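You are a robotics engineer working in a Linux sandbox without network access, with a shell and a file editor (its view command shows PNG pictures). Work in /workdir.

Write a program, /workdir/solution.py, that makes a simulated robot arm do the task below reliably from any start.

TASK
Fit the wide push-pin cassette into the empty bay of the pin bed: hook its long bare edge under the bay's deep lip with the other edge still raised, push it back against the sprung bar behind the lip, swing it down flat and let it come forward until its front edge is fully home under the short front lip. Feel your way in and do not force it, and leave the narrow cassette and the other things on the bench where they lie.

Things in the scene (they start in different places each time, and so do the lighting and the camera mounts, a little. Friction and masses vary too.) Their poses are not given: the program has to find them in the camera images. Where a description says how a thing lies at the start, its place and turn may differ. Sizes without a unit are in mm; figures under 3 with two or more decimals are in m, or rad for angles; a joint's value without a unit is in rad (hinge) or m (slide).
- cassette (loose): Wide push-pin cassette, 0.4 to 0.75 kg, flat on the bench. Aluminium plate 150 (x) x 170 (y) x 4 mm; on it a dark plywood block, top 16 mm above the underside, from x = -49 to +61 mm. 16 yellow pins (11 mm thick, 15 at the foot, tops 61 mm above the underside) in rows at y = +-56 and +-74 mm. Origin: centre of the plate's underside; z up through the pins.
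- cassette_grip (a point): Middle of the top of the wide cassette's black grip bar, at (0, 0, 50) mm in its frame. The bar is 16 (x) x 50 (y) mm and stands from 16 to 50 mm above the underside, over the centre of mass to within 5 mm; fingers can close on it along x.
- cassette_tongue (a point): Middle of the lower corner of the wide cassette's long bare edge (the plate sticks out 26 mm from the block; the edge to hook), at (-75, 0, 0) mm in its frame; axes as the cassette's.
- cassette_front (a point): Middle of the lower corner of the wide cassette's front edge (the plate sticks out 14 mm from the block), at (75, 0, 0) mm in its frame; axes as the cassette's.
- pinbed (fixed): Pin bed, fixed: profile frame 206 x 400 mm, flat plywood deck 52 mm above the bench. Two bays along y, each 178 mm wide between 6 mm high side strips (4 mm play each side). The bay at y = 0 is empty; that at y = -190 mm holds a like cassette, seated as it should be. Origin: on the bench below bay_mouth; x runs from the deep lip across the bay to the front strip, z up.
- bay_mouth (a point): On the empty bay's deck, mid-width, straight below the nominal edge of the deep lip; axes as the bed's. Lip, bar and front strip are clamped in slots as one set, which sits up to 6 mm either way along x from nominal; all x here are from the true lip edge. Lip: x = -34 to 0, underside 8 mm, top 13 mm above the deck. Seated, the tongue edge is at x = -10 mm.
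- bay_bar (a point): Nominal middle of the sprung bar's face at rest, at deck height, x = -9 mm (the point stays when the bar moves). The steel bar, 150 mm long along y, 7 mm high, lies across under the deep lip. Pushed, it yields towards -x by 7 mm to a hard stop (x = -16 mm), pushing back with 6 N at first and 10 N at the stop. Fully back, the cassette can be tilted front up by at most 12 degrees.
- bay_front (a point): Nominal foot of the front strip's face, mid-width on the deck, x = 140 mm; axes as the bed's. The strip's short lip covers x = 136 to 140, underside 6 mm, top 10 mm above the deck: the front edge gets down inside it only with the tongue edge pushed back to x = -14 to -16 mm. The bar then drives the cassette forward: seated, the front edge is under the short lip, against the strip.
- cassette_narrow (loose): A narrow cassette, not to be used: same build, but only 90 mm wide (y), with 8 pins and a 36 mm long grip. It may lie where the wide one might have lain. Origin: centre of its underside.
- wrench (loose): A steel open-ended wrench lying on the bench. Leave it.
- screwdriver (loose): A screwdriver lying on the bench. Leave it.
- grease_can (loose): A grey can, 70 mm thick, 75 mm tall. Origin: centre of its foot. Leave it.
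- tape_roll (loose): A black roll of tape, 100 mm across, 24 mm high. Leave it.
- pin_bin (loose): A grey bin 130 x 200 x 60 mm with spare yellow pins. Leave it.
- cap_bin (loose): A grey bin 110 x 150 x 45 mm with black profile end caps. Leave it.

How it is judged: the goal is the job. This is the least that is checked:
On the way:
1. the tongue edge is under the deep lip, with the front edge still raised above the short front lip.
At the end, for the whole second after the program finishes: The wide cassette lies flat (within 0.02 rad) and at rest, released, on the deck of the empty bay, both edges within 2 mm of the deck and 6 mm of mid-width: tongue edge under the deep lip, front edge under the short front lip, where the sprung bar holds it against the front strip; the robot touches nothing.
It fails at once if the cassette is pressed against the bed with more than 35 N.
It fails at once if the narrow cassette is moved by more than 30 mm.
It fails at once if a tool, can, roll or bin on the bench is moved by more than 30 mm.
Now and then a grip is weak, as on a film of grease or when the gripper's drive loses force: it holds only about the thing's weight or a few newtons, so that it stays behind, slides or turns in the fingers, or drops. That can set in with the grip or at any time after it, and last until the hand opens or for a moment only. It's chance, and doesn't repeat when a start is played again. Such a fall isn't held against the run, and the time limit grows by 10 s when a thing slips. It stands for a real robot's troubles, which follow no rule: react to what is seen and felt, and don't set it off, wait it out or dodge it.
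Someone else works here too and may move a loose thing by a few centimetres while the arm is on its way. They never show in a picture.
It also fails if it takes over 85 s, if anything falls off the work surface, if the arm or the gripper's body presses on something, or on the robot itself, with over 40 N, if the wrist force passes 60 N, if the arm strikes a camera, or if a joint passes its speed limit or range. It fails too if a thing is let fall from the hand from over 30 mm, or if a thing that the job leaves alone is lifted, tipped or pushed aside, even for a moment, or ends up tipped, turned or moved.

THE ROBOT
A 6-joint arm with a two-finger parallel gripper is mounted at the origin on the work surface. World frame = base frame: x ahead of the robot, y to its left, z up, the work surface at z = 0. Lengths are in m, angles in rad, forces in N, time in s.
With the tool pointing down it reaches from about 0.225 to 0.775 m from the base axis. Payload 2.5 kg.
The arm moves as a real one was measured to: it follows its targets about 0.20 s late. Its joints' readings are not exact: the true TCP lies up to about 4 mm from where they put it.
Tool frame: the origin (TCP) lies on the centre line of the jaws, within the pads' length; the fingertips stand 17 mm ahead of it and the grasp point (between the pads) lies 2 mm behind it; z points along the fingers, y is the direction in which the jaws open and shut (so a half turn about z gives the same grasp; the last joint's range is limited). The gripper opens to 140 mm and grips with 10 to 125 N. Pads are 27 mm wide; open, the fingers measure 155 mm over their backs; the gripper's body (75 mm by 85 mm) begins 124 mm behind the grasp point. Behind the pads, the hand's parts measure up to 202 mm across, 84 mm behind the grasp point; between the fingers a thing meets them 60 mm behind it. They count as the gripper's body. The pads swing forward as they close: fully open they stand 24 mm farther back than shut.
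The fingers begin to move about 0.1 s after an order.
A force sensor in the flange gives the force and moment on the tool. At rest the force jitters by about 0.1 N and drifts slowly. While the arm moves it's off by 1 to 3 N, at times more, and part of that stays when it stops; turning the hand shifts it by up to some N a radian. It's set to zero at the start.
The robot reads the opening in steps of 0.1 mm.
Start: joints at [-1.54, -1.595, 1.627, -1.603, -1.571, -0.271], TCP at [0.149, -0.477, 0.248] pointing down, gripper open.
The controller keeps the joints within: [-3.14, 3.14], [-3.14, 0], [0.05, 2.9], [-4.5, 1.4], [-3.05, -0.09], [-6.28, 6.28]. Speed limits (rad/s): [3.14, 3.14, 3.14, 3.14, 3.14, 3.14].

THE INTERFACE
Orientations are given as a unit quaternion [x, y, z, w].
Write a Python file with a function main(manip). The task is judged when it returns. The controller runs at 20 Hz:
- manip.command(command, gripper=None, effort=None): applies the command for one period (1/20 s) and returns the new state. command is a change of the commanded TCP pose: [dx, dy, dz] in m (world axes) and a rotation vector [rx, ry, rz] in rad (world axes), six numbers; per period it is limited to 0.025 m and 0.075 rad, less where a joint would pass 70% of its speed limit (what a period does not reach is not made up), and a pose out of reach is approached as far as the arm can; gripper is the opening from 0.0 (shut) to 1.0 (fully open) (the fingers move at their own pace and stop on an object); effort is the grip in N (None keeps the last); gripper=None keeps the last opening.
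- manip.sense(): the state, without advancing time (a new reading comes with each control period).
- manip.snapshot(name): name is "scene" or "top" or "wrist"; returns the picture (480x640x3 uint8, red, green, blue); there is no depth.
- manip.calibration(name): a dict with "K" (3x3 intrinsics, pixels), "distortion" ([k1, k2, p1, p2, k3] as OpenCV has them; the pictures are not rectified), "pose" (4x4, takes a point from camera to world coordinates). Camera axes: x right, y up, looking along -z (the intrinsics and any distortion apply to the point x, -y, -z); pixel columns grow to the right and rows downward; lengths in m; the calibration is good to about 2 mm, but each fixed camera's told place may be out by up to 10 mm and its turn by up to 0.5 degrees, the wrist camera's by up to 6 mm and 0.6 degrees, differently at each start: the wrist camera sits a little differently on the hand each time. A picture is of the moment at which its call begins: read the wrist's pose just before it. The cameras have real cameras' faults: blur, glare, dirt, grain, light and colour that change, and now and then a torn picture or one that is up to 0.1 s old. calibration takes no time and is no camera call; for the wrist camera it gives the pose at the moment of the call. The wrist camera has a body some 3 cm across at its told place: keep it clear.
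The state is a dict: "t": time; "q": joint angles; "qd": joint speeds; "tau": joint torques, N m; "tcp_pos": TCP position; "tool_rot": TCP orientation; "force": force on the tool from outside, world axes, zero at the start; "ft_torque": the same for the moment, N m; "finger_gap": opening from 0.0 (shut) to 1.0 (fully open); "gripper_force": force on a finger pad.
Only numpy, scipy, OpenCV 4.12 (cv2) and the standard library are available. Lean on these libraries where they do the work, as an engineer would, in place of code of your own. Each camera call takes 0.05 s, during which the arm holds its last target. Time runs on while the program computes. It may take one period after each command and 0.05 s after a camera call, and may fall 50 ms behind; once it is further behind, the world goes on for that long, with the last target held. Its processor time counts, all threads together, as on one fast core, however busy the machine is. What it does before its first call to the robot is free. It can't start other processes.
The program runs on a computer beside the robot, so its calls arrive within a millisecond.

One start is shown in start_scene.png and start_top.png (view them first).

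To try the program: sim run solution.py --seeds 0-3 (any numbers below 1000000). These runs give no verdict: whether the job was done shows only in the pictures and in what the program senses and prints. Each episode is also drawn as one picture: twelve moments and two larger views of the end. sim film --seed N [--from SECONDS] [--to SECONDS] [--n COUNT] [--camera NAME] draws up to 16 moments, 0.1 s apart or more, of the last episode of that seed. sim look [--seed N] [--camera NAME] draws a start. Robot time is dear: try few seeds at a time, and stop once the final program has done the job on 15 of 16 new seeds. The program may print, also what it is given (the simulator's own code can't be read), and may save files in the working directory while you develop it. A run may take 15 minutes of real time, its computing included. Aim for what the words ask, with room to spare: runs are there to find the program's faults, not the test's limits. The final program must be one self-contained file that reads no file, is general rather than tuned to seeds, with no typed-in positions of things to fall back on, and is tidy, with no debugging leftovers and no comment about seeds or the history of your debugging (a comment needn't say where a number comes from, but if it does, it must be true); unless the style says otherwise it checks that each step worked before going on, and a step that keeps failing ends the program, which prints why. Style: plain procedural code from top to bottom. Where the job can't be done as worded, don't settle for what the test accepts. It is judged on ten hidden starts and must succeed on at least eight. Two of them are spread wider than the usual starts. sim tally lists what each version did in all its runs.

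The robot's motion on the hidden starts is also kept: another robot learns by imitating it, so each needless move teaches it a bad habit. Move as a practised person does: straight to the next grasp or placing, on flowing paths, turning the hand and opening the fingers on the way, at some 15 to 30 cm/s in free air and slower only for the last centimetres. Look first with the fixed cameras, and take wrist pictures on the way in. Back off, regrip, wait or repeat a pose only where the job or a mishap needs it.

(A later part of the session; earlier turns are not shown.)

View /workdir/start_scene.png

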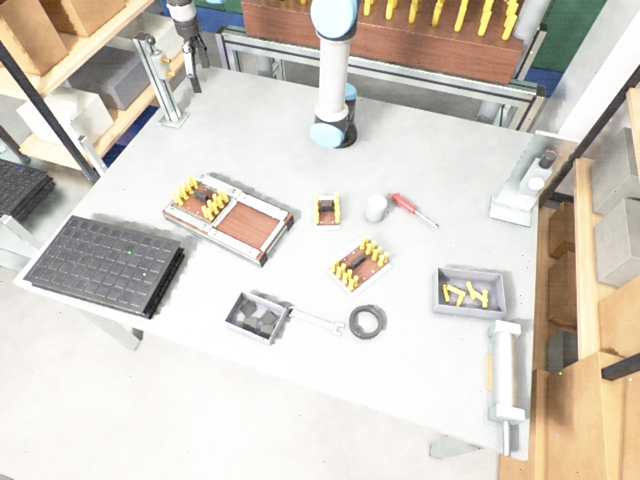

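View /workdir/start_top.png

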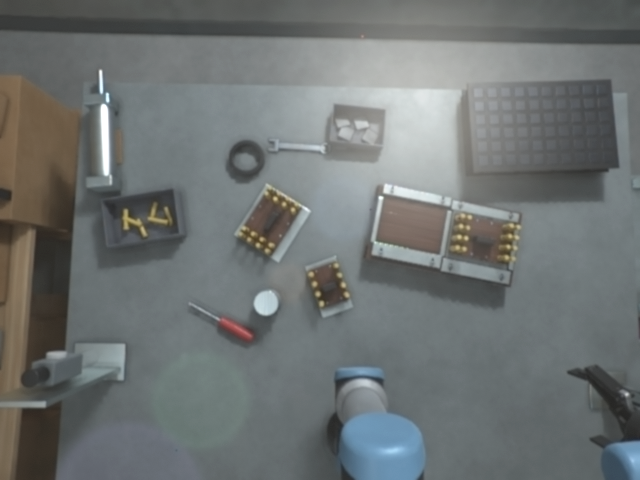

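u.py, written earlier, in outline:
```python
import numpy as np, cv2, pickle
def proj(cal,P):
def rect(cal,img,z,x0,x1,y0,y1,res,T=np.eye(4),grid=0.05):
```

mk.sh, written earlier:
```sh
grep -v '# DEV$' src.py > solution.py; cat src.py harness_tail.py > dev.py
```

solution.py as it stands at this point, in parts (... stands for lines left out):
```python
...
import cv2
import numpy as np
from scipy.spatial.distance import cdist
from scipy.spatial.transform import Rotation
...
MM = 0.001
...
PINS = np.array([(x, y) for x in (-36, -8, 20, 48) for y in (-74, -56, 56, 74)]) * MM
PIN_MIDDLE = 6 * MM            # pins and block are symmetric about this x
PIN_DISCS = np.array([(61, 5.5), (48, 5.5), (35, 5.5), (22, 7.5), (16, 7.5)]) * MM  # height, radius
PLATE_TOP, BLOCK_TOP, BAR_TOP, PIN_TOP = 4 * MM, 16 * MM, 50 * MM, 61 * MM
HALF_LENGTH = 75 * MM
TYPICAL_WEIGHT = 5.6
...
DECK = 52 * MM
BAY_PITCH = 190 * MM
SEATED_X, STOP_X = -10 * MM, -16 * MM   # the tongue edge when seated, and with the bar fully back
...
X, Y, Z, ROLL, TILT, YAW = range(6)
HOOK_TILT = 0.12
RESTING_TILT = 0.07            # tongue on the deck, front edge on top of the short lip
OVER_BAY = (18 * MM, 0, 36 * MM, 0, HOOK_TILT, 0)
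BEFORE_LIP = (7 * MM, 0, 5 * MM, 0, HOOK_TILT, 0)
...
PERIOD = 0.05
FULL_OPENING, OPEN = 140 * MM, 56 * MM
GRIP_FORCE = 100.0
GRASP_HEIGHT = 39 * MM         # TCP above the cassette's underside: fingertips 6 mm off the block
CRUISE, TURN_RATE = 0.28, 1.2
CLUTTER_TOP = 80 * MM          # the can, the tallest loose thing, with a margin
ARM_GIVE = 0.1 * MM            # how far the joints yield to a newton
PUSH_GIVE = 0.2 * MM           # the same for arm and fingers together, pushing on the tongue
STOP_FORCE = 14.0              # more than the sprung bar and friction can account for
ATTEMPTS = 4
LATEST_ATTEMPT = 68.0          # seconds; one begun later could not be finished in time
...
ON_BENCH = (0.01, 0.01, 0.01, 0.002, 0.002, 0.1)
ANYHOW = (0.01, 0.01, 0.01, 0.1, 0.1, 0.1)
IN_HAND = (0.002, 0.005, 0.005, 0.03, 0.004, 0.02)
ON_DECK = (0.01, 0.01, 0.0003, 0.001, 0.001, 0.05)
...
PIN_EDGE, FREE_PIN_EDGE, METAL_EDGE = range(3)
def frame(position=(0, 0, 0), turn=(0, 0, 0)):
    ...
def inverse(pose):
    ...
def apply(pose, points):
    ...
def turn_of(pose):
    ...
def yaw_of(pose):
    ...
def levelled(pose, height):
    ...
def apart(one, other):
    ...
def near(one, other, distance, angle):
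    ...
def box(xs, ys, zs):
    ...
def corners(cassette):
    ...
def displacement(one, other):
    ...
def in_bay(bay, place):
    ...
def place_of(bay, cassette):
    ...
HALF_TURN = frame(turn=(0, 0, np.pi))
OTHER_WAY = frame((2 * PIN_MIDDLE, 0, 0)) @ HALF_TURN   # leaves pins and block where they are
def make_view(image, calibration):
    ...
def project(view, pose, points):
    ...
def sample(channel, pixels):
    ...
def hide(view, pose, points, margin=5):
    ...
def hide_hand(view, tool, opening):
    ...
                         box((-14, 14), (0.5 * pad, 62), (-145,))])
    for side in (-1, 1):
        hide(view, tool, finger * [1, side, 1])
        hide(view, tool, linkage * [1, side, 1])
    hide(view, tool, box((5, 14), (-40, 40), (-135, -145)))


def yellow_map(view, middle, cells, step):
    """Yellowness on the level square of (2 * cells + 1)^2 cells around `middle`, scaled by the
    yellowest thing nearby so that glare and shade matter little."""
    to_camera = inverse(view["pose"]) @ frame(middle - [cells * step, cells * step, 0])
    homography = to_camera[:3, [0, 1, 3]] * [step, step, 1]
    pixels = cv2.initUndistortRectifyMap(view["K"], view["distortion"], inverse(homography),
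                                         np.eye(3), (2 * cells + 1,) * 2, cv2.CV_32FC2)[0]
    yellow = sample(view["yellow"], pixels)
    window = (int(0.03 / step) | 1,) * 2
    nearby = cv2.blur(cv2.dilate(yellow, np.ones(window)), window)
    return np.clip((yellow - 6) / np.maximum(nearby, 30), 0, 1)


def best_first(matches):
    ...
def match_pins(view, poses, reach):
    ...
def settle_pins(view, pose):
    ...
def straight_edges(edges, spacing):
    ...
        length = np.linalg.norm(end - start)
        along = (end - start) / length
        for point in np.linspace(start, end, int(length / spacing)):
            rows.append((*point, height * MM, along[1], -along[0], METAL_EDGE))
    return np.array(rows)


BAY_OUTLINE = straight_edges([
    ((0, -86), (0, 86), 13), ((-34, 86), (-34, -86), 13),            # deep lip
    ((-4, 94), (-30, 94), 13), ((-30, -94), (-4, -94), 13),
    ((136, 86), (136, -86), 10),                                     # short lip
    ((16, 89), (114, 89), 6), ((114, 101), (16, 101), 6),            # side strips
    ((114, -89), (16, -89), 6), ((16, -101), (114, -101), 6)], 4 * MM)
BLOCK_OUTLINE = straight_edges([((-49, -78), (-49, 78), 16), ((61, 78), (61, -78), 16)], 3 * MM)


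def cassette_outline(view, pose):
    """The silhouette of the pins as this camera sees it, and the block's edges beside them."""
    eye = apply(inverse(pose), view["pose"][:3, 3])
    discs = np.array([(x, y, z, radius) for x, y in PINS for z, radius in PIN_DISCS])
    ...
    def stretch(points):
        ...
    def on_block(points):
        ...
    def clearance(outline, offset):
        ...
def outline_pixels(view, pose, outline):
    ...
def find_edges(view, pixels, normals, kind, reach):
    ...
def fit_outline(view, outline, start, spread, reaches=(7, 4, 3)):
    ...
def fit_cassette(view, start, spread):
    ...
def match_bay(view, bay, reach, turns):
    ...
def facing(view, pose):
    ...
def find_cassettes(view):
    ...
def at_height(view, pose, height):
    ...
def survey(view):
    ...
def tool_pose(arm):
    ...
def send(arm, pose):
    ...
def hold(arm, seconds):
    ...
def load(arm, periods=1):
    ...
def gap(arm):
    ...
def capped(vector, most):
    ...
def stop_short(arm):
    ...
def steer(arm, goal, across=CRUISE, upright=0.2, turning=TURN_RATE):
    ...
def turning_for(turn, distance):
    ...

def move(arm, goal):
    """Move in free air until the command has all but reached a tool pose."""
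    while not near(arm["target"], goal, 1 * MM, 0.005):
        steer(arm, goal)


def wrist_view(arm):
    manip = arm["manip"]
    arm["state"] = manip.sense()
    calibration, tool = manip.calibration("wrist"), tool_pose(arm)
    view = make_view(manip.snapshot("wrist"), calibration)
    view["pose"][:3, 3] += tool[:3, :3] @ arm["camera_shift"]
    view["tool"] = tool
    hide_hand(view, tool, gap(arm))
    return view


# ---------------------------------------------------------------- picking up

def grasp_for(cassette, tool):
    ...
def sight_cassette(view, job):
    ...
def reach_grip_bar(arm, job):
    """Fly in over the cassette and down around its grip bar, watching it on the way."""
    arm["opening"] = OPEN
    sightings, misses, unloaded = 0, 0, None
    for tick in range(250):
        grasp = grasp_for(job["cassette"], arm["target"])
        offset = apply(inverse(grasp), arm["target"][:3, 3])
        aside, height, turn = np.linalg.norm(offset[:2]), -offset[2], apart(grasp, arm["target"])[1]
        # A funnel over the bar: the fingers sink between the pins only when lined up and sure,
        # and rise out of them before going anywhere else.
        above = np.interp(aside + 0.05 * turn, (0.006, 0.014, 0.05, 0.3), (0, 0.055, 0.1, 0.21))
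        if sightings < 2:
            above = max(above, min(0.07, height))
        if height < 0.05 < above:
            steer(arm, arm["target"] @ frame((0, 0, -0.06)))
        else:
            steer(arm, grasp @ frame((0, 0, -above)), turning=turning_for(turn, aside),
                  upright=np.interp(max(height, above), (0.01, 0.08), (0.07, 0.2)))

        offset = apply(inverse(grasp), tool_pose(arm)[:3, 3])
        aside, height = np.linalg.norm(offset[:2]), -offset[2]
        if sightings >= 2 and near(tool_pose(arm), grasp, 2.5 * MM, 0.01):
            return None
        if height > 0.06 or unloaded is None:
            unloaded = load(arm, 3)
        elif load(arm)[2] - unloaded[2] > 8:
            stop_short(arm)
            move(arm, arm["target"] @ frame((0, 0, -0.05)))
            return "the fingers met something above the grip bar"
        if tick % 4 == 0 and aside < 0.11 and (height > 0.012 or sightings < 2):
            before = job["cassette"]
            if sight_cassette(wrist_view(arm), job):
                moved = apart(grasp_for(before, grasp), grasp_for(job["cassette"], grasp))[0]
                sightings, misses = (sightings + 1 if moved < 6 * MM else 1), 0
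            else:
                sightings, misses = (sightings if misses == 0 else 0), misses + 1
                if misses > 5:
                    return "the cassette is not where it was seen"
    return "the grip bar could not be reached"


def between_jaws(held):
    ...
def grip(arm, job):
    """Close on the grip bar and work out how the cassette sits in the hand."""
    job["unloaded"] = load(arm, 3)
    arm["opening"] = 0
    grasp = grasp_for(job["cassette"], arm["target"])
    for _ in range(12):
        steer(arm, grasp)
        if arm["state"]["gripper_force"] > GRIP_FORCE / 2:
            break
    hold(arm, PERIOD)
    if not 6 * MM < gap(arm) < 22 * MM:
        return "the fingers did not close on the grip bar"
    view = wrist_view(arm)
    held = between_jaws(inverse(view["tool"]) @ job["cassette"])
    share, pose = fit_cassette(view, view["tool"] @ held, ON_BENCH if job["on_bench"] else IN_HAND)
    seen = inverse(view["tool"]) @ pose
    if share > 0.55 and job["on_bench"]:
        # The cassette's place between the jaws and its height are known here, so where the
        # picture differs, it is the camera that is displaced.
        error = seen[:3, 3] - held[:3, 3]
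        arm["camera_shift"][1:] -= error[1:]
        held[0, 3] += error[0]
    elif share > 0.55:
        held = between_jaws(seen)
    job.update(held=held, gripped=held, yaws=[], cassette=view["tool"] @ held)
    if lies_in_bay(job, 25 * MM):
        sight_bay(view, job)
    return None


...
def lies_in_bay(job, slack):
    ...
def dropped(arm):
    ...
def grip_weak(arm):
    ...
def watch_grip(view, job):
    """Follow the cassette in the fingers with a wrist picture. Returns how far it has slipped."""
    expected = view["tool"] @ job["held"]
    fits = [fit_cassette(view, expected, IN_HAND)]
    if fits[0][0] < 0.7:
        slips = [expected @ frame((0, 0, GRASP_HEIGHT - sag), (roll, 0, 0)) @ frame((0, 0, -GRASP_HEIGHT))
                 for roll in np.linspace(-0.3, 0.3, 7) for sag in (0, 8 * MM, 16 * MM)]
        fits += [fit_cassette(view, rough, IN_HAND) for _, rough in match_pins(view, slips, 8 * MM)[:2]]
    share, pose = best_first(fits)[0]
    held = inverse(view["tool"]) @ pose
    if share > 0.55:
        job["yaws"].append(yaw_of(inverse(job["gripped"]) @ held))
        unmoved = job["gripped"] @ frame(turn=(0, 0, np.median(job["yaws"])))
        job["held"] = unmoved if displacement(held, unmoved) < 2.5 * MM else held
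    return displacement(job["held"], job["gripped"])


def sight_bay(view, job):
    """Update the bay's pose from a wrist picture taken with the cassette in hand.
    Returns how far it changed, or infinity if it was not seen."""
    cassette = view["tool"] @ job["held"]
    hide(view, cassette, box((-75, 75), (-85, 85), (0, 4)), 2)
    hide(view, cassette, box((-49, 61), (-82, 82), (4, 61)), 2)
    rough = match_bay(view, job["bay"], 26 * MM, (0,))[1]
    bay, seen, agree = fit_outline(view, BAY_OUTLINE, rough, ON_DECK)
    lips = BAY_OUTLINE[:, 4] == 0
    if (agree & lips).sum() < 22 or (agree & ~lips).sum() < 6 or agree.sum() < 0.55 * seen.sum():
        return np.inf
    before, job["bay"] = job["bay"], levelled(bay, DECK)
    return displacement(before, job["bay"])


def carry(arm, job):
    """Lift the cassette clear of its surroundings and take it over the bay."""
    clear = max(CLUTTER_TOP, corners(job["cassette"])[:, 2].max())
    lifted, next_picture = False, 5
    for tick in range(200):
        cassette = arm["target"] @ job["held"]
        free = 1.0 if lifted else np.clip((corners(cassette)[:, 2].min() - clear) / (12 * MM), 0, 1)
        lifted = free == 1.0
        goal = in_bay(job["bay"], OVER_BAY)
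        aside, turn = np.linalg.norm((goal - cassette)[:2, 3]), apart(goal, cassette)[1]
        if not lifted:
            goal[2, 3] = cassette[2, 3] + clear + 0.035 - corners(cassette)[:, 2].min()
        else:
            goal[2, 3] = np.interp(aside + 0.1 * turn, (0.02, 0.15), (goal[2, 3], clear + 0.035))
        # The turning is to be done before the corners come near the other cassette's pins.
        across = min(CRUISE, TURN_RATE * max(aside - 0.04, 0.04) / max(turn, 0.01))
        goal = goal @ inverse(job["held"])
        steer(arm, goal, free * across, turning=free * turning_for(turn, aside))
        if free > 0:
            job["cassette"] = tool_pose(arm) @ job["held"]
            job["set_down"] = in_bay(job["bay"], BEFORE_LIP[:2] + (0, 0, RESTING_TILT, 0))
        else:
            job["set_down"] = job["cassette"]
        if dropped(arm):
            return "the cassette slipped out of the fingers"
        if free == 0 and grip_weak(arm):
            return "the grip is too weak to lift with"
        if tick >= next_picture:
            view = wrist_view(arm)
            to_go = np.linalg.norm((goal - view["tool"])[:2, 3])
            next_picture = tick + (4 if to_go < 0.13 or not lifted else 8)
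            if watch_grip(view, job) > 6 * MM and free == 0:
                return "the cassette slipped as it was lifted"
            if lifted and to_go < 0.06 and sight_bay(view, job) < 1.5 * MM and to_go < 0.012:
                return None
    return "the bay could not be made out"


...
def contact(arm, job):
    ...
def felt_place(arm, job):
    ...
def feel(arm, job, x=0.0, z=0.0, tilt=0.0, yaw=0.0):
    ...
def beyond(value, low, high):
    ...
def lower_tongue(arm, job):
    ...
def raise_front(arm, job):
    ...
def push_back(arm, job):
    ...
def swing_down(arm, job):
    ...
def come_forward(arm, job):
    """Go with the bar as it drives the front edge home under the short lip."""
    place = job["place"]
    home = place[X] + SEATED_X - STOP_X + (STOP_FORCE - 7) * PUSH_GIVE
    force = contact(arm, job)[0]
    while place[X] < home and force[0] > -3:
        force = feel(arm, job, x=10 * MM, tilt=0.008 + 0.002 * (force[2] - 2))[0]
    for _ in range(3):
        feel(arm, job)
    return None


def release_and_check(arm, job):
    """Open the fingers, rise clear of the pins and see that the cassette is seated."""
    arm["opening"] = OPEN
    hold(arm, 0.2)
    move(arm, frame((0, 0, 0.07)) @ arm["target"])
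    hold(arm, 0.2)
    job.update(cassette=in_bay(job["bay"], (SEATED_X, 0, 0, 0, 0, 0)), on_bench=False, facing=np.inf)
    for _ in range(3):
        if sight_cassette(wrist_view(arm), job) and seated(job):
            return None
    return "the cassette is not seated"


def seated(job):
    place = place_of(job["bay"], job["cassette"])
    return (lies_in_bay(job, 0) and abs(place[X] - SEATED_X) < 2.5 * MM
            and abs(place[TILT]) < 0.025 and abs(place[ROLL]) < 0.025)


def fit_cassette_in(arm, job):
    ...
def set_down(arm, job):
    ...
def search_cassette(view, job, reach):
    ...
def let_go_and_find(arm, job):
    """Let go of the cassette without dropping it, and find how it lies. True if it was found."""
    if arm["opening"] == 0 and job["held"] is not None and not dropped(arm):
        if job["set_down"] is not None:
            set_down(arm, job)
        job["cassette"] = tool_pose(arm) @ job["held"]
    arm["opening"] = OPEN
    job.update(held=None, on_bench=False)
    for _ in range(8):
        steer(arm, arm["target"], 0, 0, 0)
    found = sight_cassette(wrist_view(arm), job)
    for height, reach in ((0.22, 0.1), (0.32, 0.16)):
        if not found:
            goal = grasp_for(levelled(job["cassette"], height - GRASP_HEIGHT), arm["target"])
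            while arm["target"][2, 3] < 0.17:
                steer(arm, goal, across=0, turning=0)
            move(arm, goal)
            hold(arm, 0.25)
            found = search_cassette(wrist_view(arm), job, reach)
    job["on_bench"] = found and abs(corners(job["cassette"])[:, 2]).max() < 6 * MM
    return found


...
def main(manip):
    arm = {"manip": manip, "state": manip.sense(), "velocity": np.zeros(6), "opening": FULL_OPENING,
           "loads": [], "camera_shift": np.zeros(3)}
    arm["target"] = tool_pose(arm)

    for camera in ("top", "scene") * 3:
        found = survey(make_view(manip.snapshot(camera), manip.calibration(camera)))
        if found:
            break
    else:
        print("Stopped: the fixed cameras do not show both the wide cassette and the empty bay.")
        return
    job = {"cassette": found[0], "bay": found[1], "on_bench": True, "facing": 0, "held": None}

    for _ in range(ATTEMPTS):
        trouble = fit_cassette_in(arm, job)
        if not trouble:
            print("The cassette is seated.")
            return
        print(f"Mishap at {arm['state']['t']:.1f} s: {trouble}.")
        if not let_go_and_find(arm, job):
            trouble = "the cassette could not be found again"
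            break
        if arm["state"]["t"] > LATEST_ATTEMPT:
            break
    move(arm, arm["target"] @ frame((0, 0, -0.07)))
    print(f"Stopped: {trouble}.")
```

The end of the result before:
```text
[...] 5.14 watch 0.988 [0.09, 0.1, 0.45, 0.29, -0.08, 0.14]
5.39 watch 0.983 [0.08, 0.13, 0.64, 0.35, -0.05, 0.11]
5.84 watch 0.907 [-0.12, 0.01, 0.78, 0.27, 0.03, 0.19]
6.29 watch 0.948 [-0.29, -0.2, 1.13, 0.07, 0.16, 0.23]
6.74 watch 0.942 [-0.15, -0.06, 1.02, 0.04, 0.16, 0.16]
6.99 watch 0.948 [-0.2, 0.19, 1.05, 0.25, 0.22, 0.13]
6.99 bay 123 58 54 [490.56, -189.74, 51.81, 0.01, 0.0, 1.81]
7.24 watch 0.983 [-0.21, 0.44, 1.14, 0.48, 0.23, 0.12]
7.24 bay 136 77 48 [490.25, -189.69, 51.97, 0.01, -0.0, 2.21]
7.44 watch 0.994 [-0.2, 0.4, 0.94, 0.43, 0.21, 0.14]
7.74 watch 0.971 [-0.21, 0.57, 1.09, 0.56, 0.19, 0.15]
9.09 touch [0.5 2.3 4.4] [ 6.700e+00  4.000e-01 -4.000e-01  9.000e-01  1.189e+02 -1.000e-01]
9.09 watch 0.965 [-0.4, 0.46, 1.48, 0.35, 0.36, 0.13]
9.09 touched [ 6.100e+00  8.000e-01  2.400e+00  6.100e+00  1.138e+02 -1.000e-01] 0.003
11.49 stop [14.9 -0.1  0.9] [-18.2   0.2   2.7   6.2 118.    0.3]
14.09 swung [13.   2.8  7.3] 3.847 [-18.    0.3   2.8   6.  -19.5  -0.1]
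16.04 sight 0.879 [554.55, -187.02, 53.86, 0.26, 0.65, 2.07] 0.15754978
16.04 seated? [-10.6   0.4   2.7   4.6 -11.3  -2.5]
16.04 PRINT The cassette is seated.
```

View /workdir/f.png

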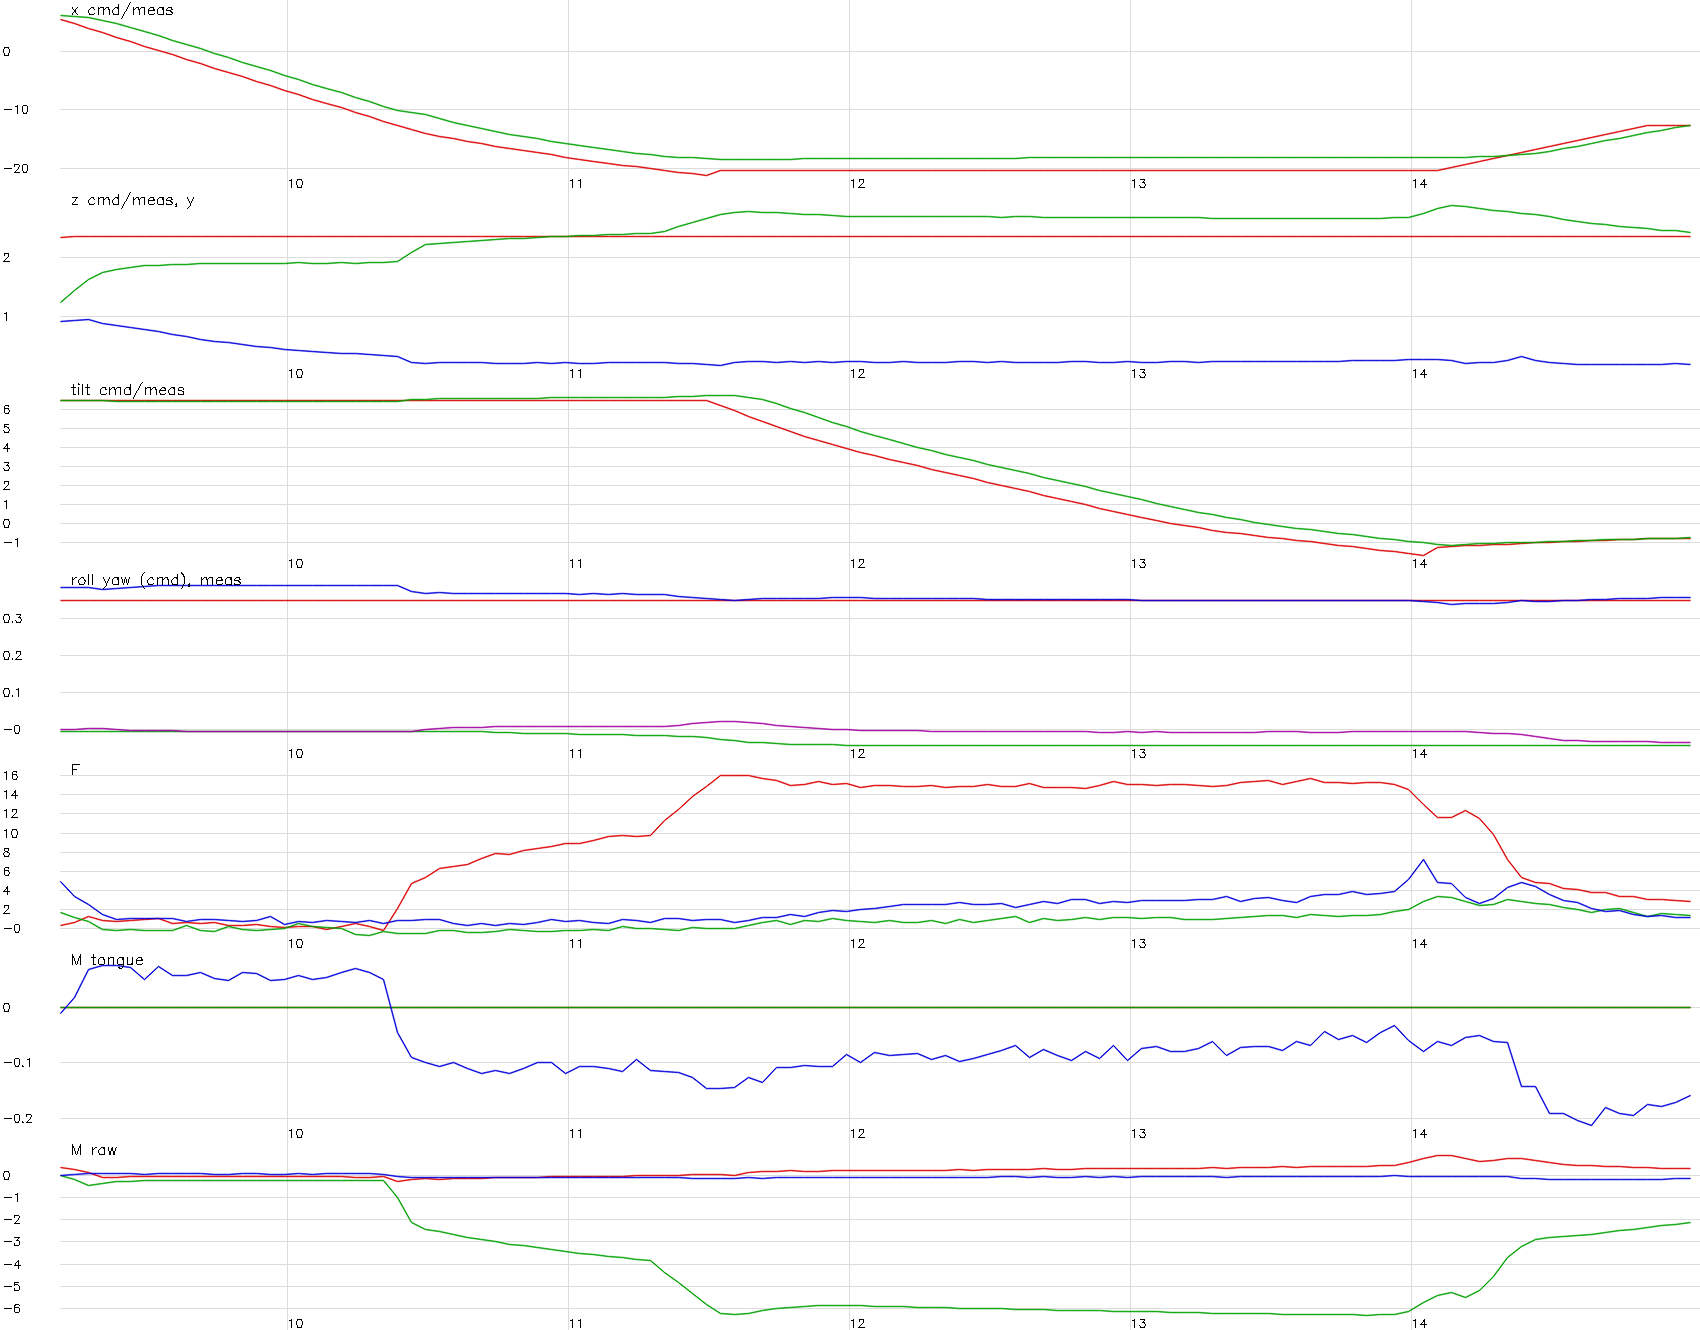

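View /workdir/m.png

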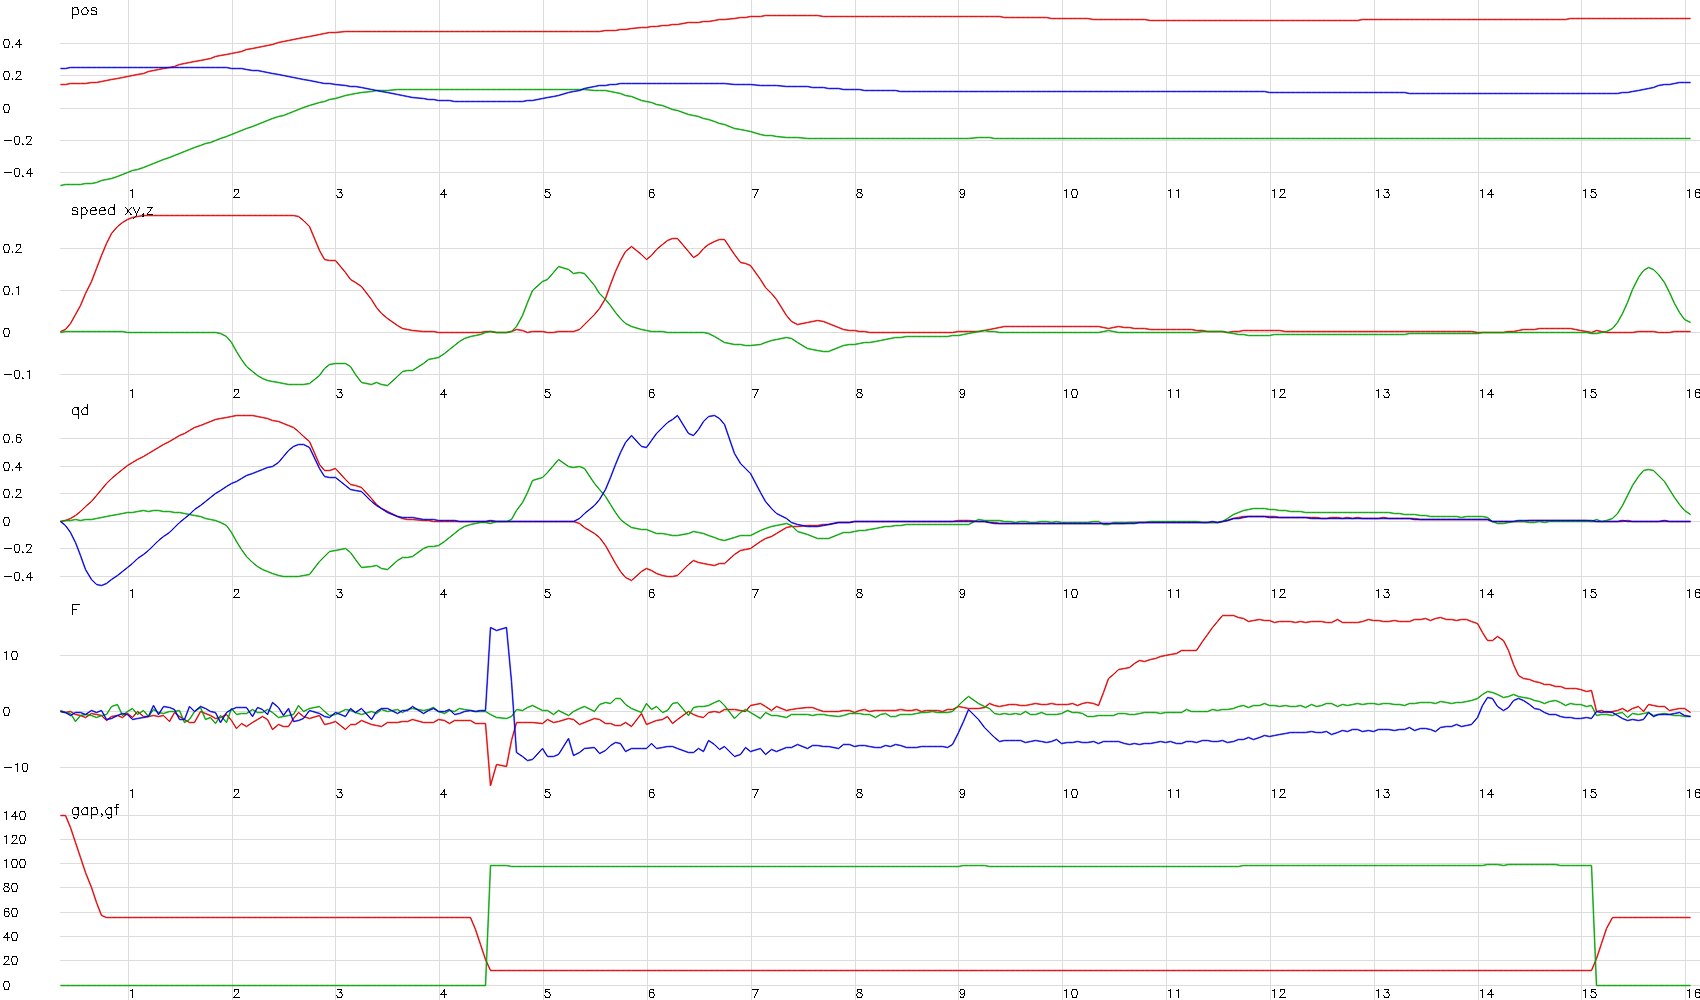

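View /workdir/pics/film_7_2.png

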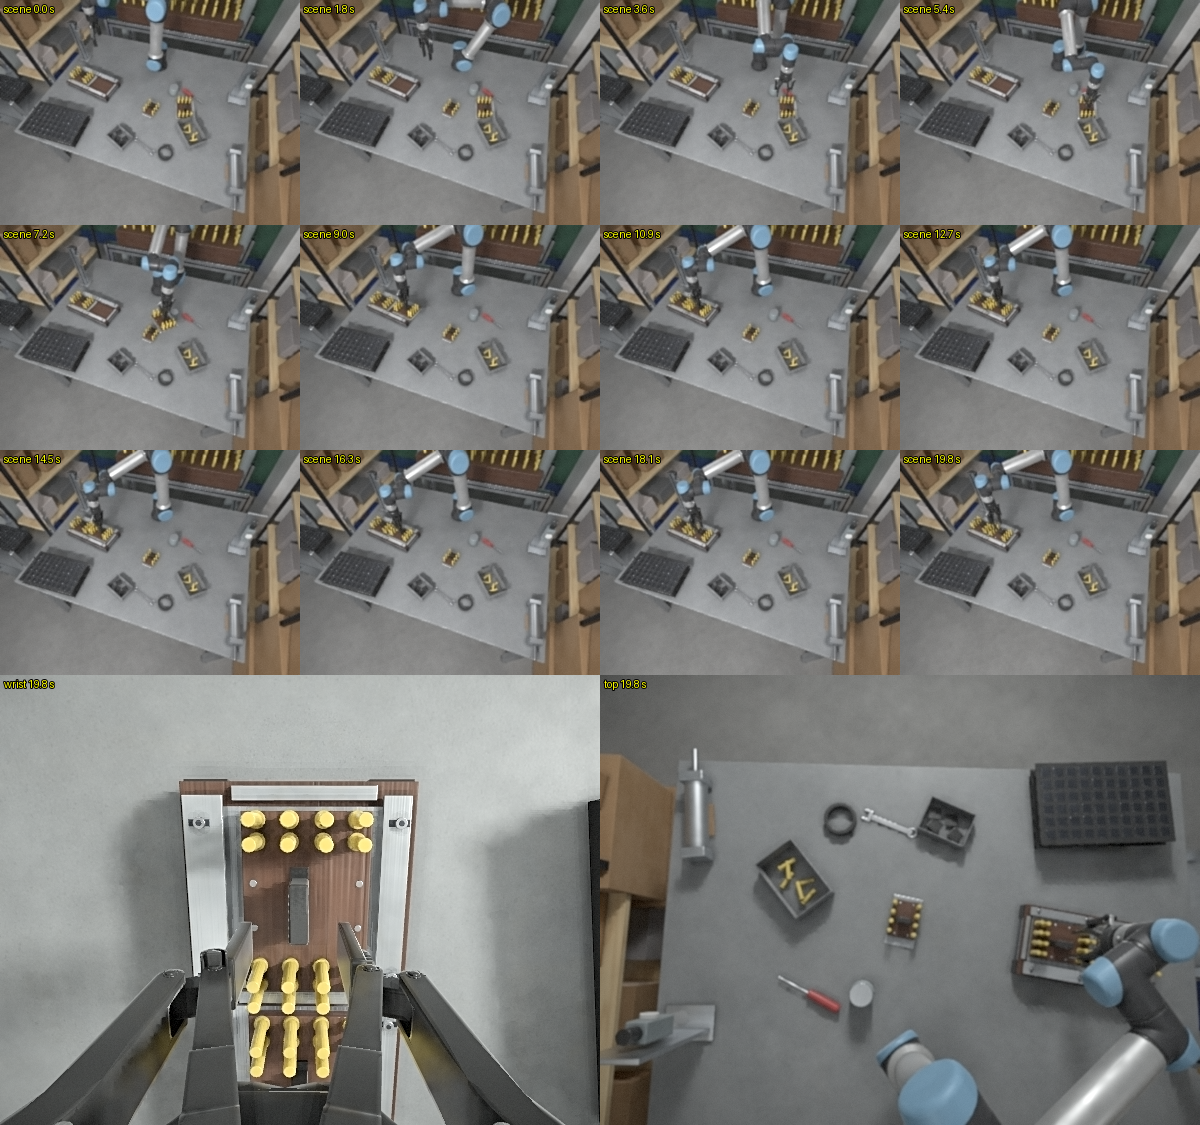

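```bash
cd /workdir; cat > t3.py <<'E'
from u import *; import glob, solution as V
from scipy.spatial.transform import Rotation as Ro
def sym(v,tool,z0,z1,x=.0135):
    step=.0005
    ys,zs=np.meshgrid(np.arange(-.11,.1101,step),np.arange(z0,z1,step*2))
    to=V.inverse(v['pose'])@tool
    P=V.apply(tool,np.stack([0*ys+x,ys,zs],-1))
    px=V.project(v,np.eye(4),P.reshape(-1,3))[0].reshape(*ys.shape,2)
    L=V.sample(v['light'],px);ok=cv2.erode(V.sample(np.ones((480,640),np.float32),px),np.ones((7,7)))
    g=cv2.Sobel(L,-1,1,0)*ok; g=np.clip(g,-40,40)
    r=cv2.matchTemplate(g,-g[:,::-1][:,40:-40].copy(),cv2.TM_CCORR_NORMED)[0]
    return (r.argmax()-40)*step/2*1e3,r.max(),L
ims=[]
for f in sorted(glob.glob('r/*')):
    D=pickle.load(open(f,'rb'));g=[m for m in D['msg'] if ' grip ' in m]
    if not g: continue
    truth=g[0].split('] [')[1].split(',')[1]
    W=[p for p in D['pics'] if p[0]=='wrist'];o=[]
    for n,s,c,im in W[:4]:
        tool=V.frame(s['tcp_pos'],Ro.from_quat(s['tool_rot']).as_rotvec());v=V.make_view(im,c)
        a=sym(v,tool,-.14,-.05);o.append('%.2f(%.2f)'%a[:2])
        if len(o)<3: ims.append(a[2])
    print(f,truth,o)
cv2.imwrite('m.png',np.clip((np.vstack([np.hstack(ims[i:i+2]) for i in range(0,10,2)])-180)*1.6,0,255))
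E
python3 t3.py
```

View /workdir/m.png

```text
r/000_3277.pkl  1.3 ['2.25(0.52)', '2.50(0.22)', '2.25(0.28)', '2.25(0.27)']
r/001_7f65.pkl  -0.17 ['0.50(0.49)', '0.50(0.55)', '0.50(0.41)', '0.50(0.45)']
r/002_37be.pkl  -0.01 ['-0.25(0.33)', '0.00(0.32)', '0.25(0.35)', '0.00(0.30)']
r/003_56f5.pkl  -3.93 ['-2.00(0.19)', '-3.50(0.21)', '-3.50(0.17)', '-3.50(0.23)']
r/004_66ed.pkl  1.23 ['1.50(0.52)', '1.00(0.48)', '1.00(0.37)', '1.00(0.33)']
[ WARN:0@1.041] global loadsave.cpp:1063 imwrite_ Unsupported depth image for selected encoder is fallbacked to CV_8U.
```

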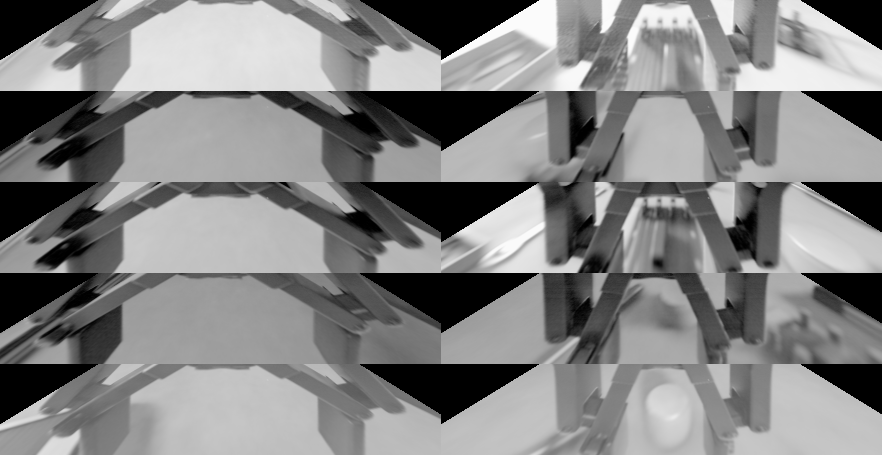

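```bash
cd /workdir; python3 - <<'E'
s=open('src.py').read()
def rep(a,b):
    global s
    assert s.count(a)==1,(s.count(a),a); s=s.replace(a,b)
rep('''def yellow_map(view, middle, cells, step):''','''def rectify(view, channel, plane, columns, rows, step):
    """A channel as it falls on the x-y plane of a pose, so many cells either side of its origin."""
    to_camera = inverse(view["pose"]) @ plane @ frame((-columns * step, -rows * step, 0))
    homography = to_camera[:3, [0, 1, 3]] * [step, step, 1]
    pixels = cv2.initUndistortRectifyMap(view["K"], view["distortion"], inverse(homography), np.eye(3),
                                         (2 * columns + 1, 2 * rows + 1), cv2.CV_32FC2)[0]
    return sample(channel, pixels)


def hand_offset(view):
    """Where along the jaws a wrist picture shows the middle of the hand, found by its symmetry."""
    step, slack = 0.5 * MM, 36
    front = view["tool"] @ frame((13.5 * MM, 0, -85 * MM), np.full(3, 2 * np.pi / 3 / np.sqrt(3)))
    edges = np.clip(cv2.Sobel(rectify(view, view["light"], front, 150, 70, step), -1, 1, 0), -40, 40)
    scores = cv2.matchTemplate(edges, -cv2.flip(edges, 1)[:, slack:-slack], cv2.TM_CCORR_NORMED)
    return (scores.argmax() - slack) * step / 2


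def yellow_map(view, middle, cells, step):''')
rep('''    to_camera = inverse(view["pose"]) @ frame(middle - [cells * step, cells * step, 0])
    homography = to_camera[:3, [0, 1, 3]] * [step, step, 1]
    pixels = cv2.initUndistortRectifyMap(view["K"], view["distortion"], inverse(homography),
                                         np.eye(3), (2 * cells + 1,) * 2, cv2.CV_32FC2)[0]
    yellow = sample(view["yellow"], pixels)
''','''    yellow = rectify(view, view["yellow"], frame(middle), cells, cells, step)
''')
rep('''def wrist_view(arm):
    manip = arm["manip"]''','''def wrist_view(arm):
    """A wrist picture, its camera's place corrected. The first few also serve to find that
    correction along the jaws, so that closing them does not shove the cassette."""
    manip = arm["manip"]''')
rep('''    view["pose"][:3, 3] += tool[:3, :3] @ arm["camera_shift"]
    view["tool"] = tool
''','''    view["tool"] = tool
    if len(arm["hand_offsets"]) < 3:
        arm["hand_offsets"].append(hand_offset(view))
        arm["camera_shift"][1] = -np.median(arm["hand_offsets"])
        LOG('hand', arm["hand_offsets"][-1] * 1e3)  # DEV
    view["pose"][:3, 3] += tool[:3, :3] @ arm["camera_shift"]
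''')
rep('''"loads": [], "camera_shift"''','''"loads": [], "hand_offsets": [], "camera_shift"''')
rep('''    wrist_view(arm)  # DEV
''','')
rep('''BAY_OUTLINE = straight_edges([
    ((0, -86), (0, 86), 13), ((-34, 86), (-34, -86), 13),            # deep lip
    ((-4, 94), (-30, 94), 13), ((-30, -94), (-4, -94), 13),
    ((136, 86), (136, -86), 10),                                     # short lip
    ((16, 89), (114, 89), 6), ((114, 101), (16, 101), 6),            # side strips
    ((114, -89), (16, -89), 6), ((16, -101), (114, -101), 6)], 4 * MM)
''','''BAY_OUTLINE = np.vstack([
    straight_edges([((0, -86), (0, 86), 13), ((-34, 86), (-34, -86), 13)], 4 * MM),      # deep lip
    straight_edges([((-4, 94), (-30, 94), 13), ((-30, -94), (-4, -94), 13)], 2 * MM),    # its ends
    straight_edges([((136, 86), (136, -86), 10)], 4 * MM),                               # short lip
    straight_edges([((16, 89), (114, 89), 6), ((114, 101), (16, 101), 6),                # side strips
                    ((114, -89), (16, -89), 6), ((16, -101), (114, -101), 6)], 4 * MM)])
''')
rep('26 * MM, (0,))','30 * MM, (0,))')
rep('(agree & ~lips).sum() < 6','(agree & ~lips).sum() < 8')
rep('''    view = wrist_view(arm)
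    held = between_jaws(inverse(view["tool"]) @ job["cassette"])
    share, pose = fit_cassette(view, view["tool"] @ held, ON_BENCH if job["on_bench"] else IN_HAND)
    seen''','''    for _ in range(3):
        view = wrist_view(arm)
        held = between_jaws(inverse(view["tool"]) @ job["cassette"])
        share, pose = fit_cassette(view, view["tool"] @ held, ON_BENCH if job["on_bench"] else IN_HAND)
        if share > 0.55:
            break
    seen''')
rep('''        job["yaws"].append(yaw_of(inverse(job["gripped"]) @ held))
        unmoved = job["gripped"] @ frame(turn=(0, 0, np.median(job["yaws"])))
        job["held"] = unmoved if displacement(held, unmoved) < 2.5 * MM else held
''','''        # Between the jaws it can only slide and roll; a yaw is the camera's, and applies to the bay too.
        change = inverse(job["gripped"]) @ held
        slip = frame(change[:3, 3] * [0, 1, 1], turn_of(change) * [1, 0, 0])
        if displacement(slip, np.eye(4)) < 2.5 * MM:
            slip = np.eye(4)
        job["yaws"].append(yaw_of(change))
        job["held"] = job["gripped"] @ slip @ frame(turn=(0, 0, np.median(job["yaws"][-5:])))
''')
rep('''    held = inverse(view["tool"]) @ pose
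    LOG('watch\'''','''    held = inverse(view["tool"]) @ pose
    LOG('watch\'''')
rep('''    return (lies_in_bay(job, 0) and abs(place[X] - SEATED_X) < 2.5 * MM
            and abs(place[TILT]) < 0.025 and abs(place[ROLL]) < 0.025)''','''    return (lies_in_bay(job, 0) and abs(place[X] - SEATED_X) < 3 * MM
            and abs(place[TILT]) < 0.03 and abs(place[ROLL]) < 0.025)''')
rep('''    arm["opening"] = OPEN
    job.update(held=None, on_bench=False)
''','''    arm["opening"] = OPEN
    job.update(on_bench=job["on_bench"] and job["held"] is None, held=None)
''')
rep('''    job["on_bench"] = found and abs(corners(job["cassette"])[:, 2]).max() < 6 * MM
''','''    if job["on_bench"] or abs(corners(job["cassette"])[:, 2]).max() < 5 * MM:
        job.update(on_bench=True, cassette=levelled(job["cassette"], 0))
''')
rep('''    job.update(cassette=in_bay(job["bay"], (SEATED_X, 0, 0, 0, 0, 0)), on_bench=False, facing=np.inf)''','''    job.update(cassette=in_bay(job["bay"], (SEATED_X, 0, 0, 0, 0, 0)), on_bench=False, held=None)''')
open('src.py','w').write(s)
E
sh mk.sh; sim run dev.py --seeds 5-12
```

```text
seed 5: ran (16.82 s, 0.32 s of it while the program computed)
  peaks (forces smoothed over 0.04 s; joint_speed as a share of its limit): {'wrist_N': 16.98, 'joint_speed': 0.21}
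  printed:
    [15.5] The cassette is seated.
    saved r/005_de77.pkl
seed 6: ran (21.7 s, 0.2 s of it while the program computed)
  peaks (forces smoothed over 0.04 s; joint_speed as a share of its limit): {'wrist_N': 16.8, 'joint_speed': 0.57}
  printed:
    [5.6] Mishap at 5.6 s: the grip is too weak to lift with.
    [20.4] The cassette is seated.
    saved r/008_016a.pkl
seed 7: ran (18.59 s, 0.19 s of it while the program computed)
  peaks (forces smoothed over 0.04 s; joint_speed as a share of its limit): {'wrist_N': 16.33, 'joint_speed': 0.28}
  printed:
    [17.2] The cassette is seated.
    saved r/006_87ab.pkl
seed 8: ran (18.92 s, 0.32 s of it while the program computed)
  peaks (forces smoothed over 0.04 s; joint_speed as a share of its limit): {'wrist_N': 16.91, 'joint_speed': 0.52}; upsets: ['cassette was moved 16 mm at 3.3 s']
  printed:
    [17.6] The cassette is seated.
    saved r/007_8c0d.pkl
seed 9: ran (19.96 s, 0.31 s of it while the program computed)
  peaks (forces smoothed over 0.04 s; joint_speed as a share of its limit): {'wrist_N': 17.22, 'joint_speed': 0.55}; upsets: ['cassette was moved 22 mm at 3.7 s']
  printed:
    [18.6] The cassette is seated.
    saved r/009_1526.pkl
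seed 10: ran (18.3 s, 0.2 s of it while the program computed)
  peaks (forces smoothed over 0.04 s; joint_speed as a share of its limit): {'wrist_N': 17.06, 'joint_speed': 0.4}
  printed:
    [16.9] The cassette is seated.
    saved r/011_61ea.pkl
seed 11: ran (18.32 s, 0.17 s of it while the program computed)
  peaks (forces smoothed over 0.04 s; joint_speed as a share of its limit): {'wrist_N': 15.87, 'joint_speed': 0.42}
  printed:
    [17.0] The cassette is seated.
    saved r/010_f8c1.pkl
seed 12: ran (18.66 s, 0.21 s of it while the program computed)
  peaks (forces smoothed over 0.04 s; joint_speed as a share of its limit): {'wrist_N': 16.58, 'joint_speed': 0.33}
  printed:
    [17.3] The cassette is seated.
    saved r/012_2a47.pkl
seed 5 drawn, picture: /workdir/pics/film_15_5.png
seed 6 drawn, picture: /workdir/pics/film_15_6.png
seed 7 drawn, picture: /workdir/pics/film_15_7.png
seed 8 drawn, picture: /workdir/pics/film_15_8.png
seed 9 drawn, picture: /workdir/pics/film_15_9.png
seed 10 drawn, picture: /workdir/pics/film_15_10.png
seed 11 drawn, picture: /workdir/pics/film_15_11.png
seed 12 drawn, picture: /workdir/pics/film_15_12.png
8 run
```

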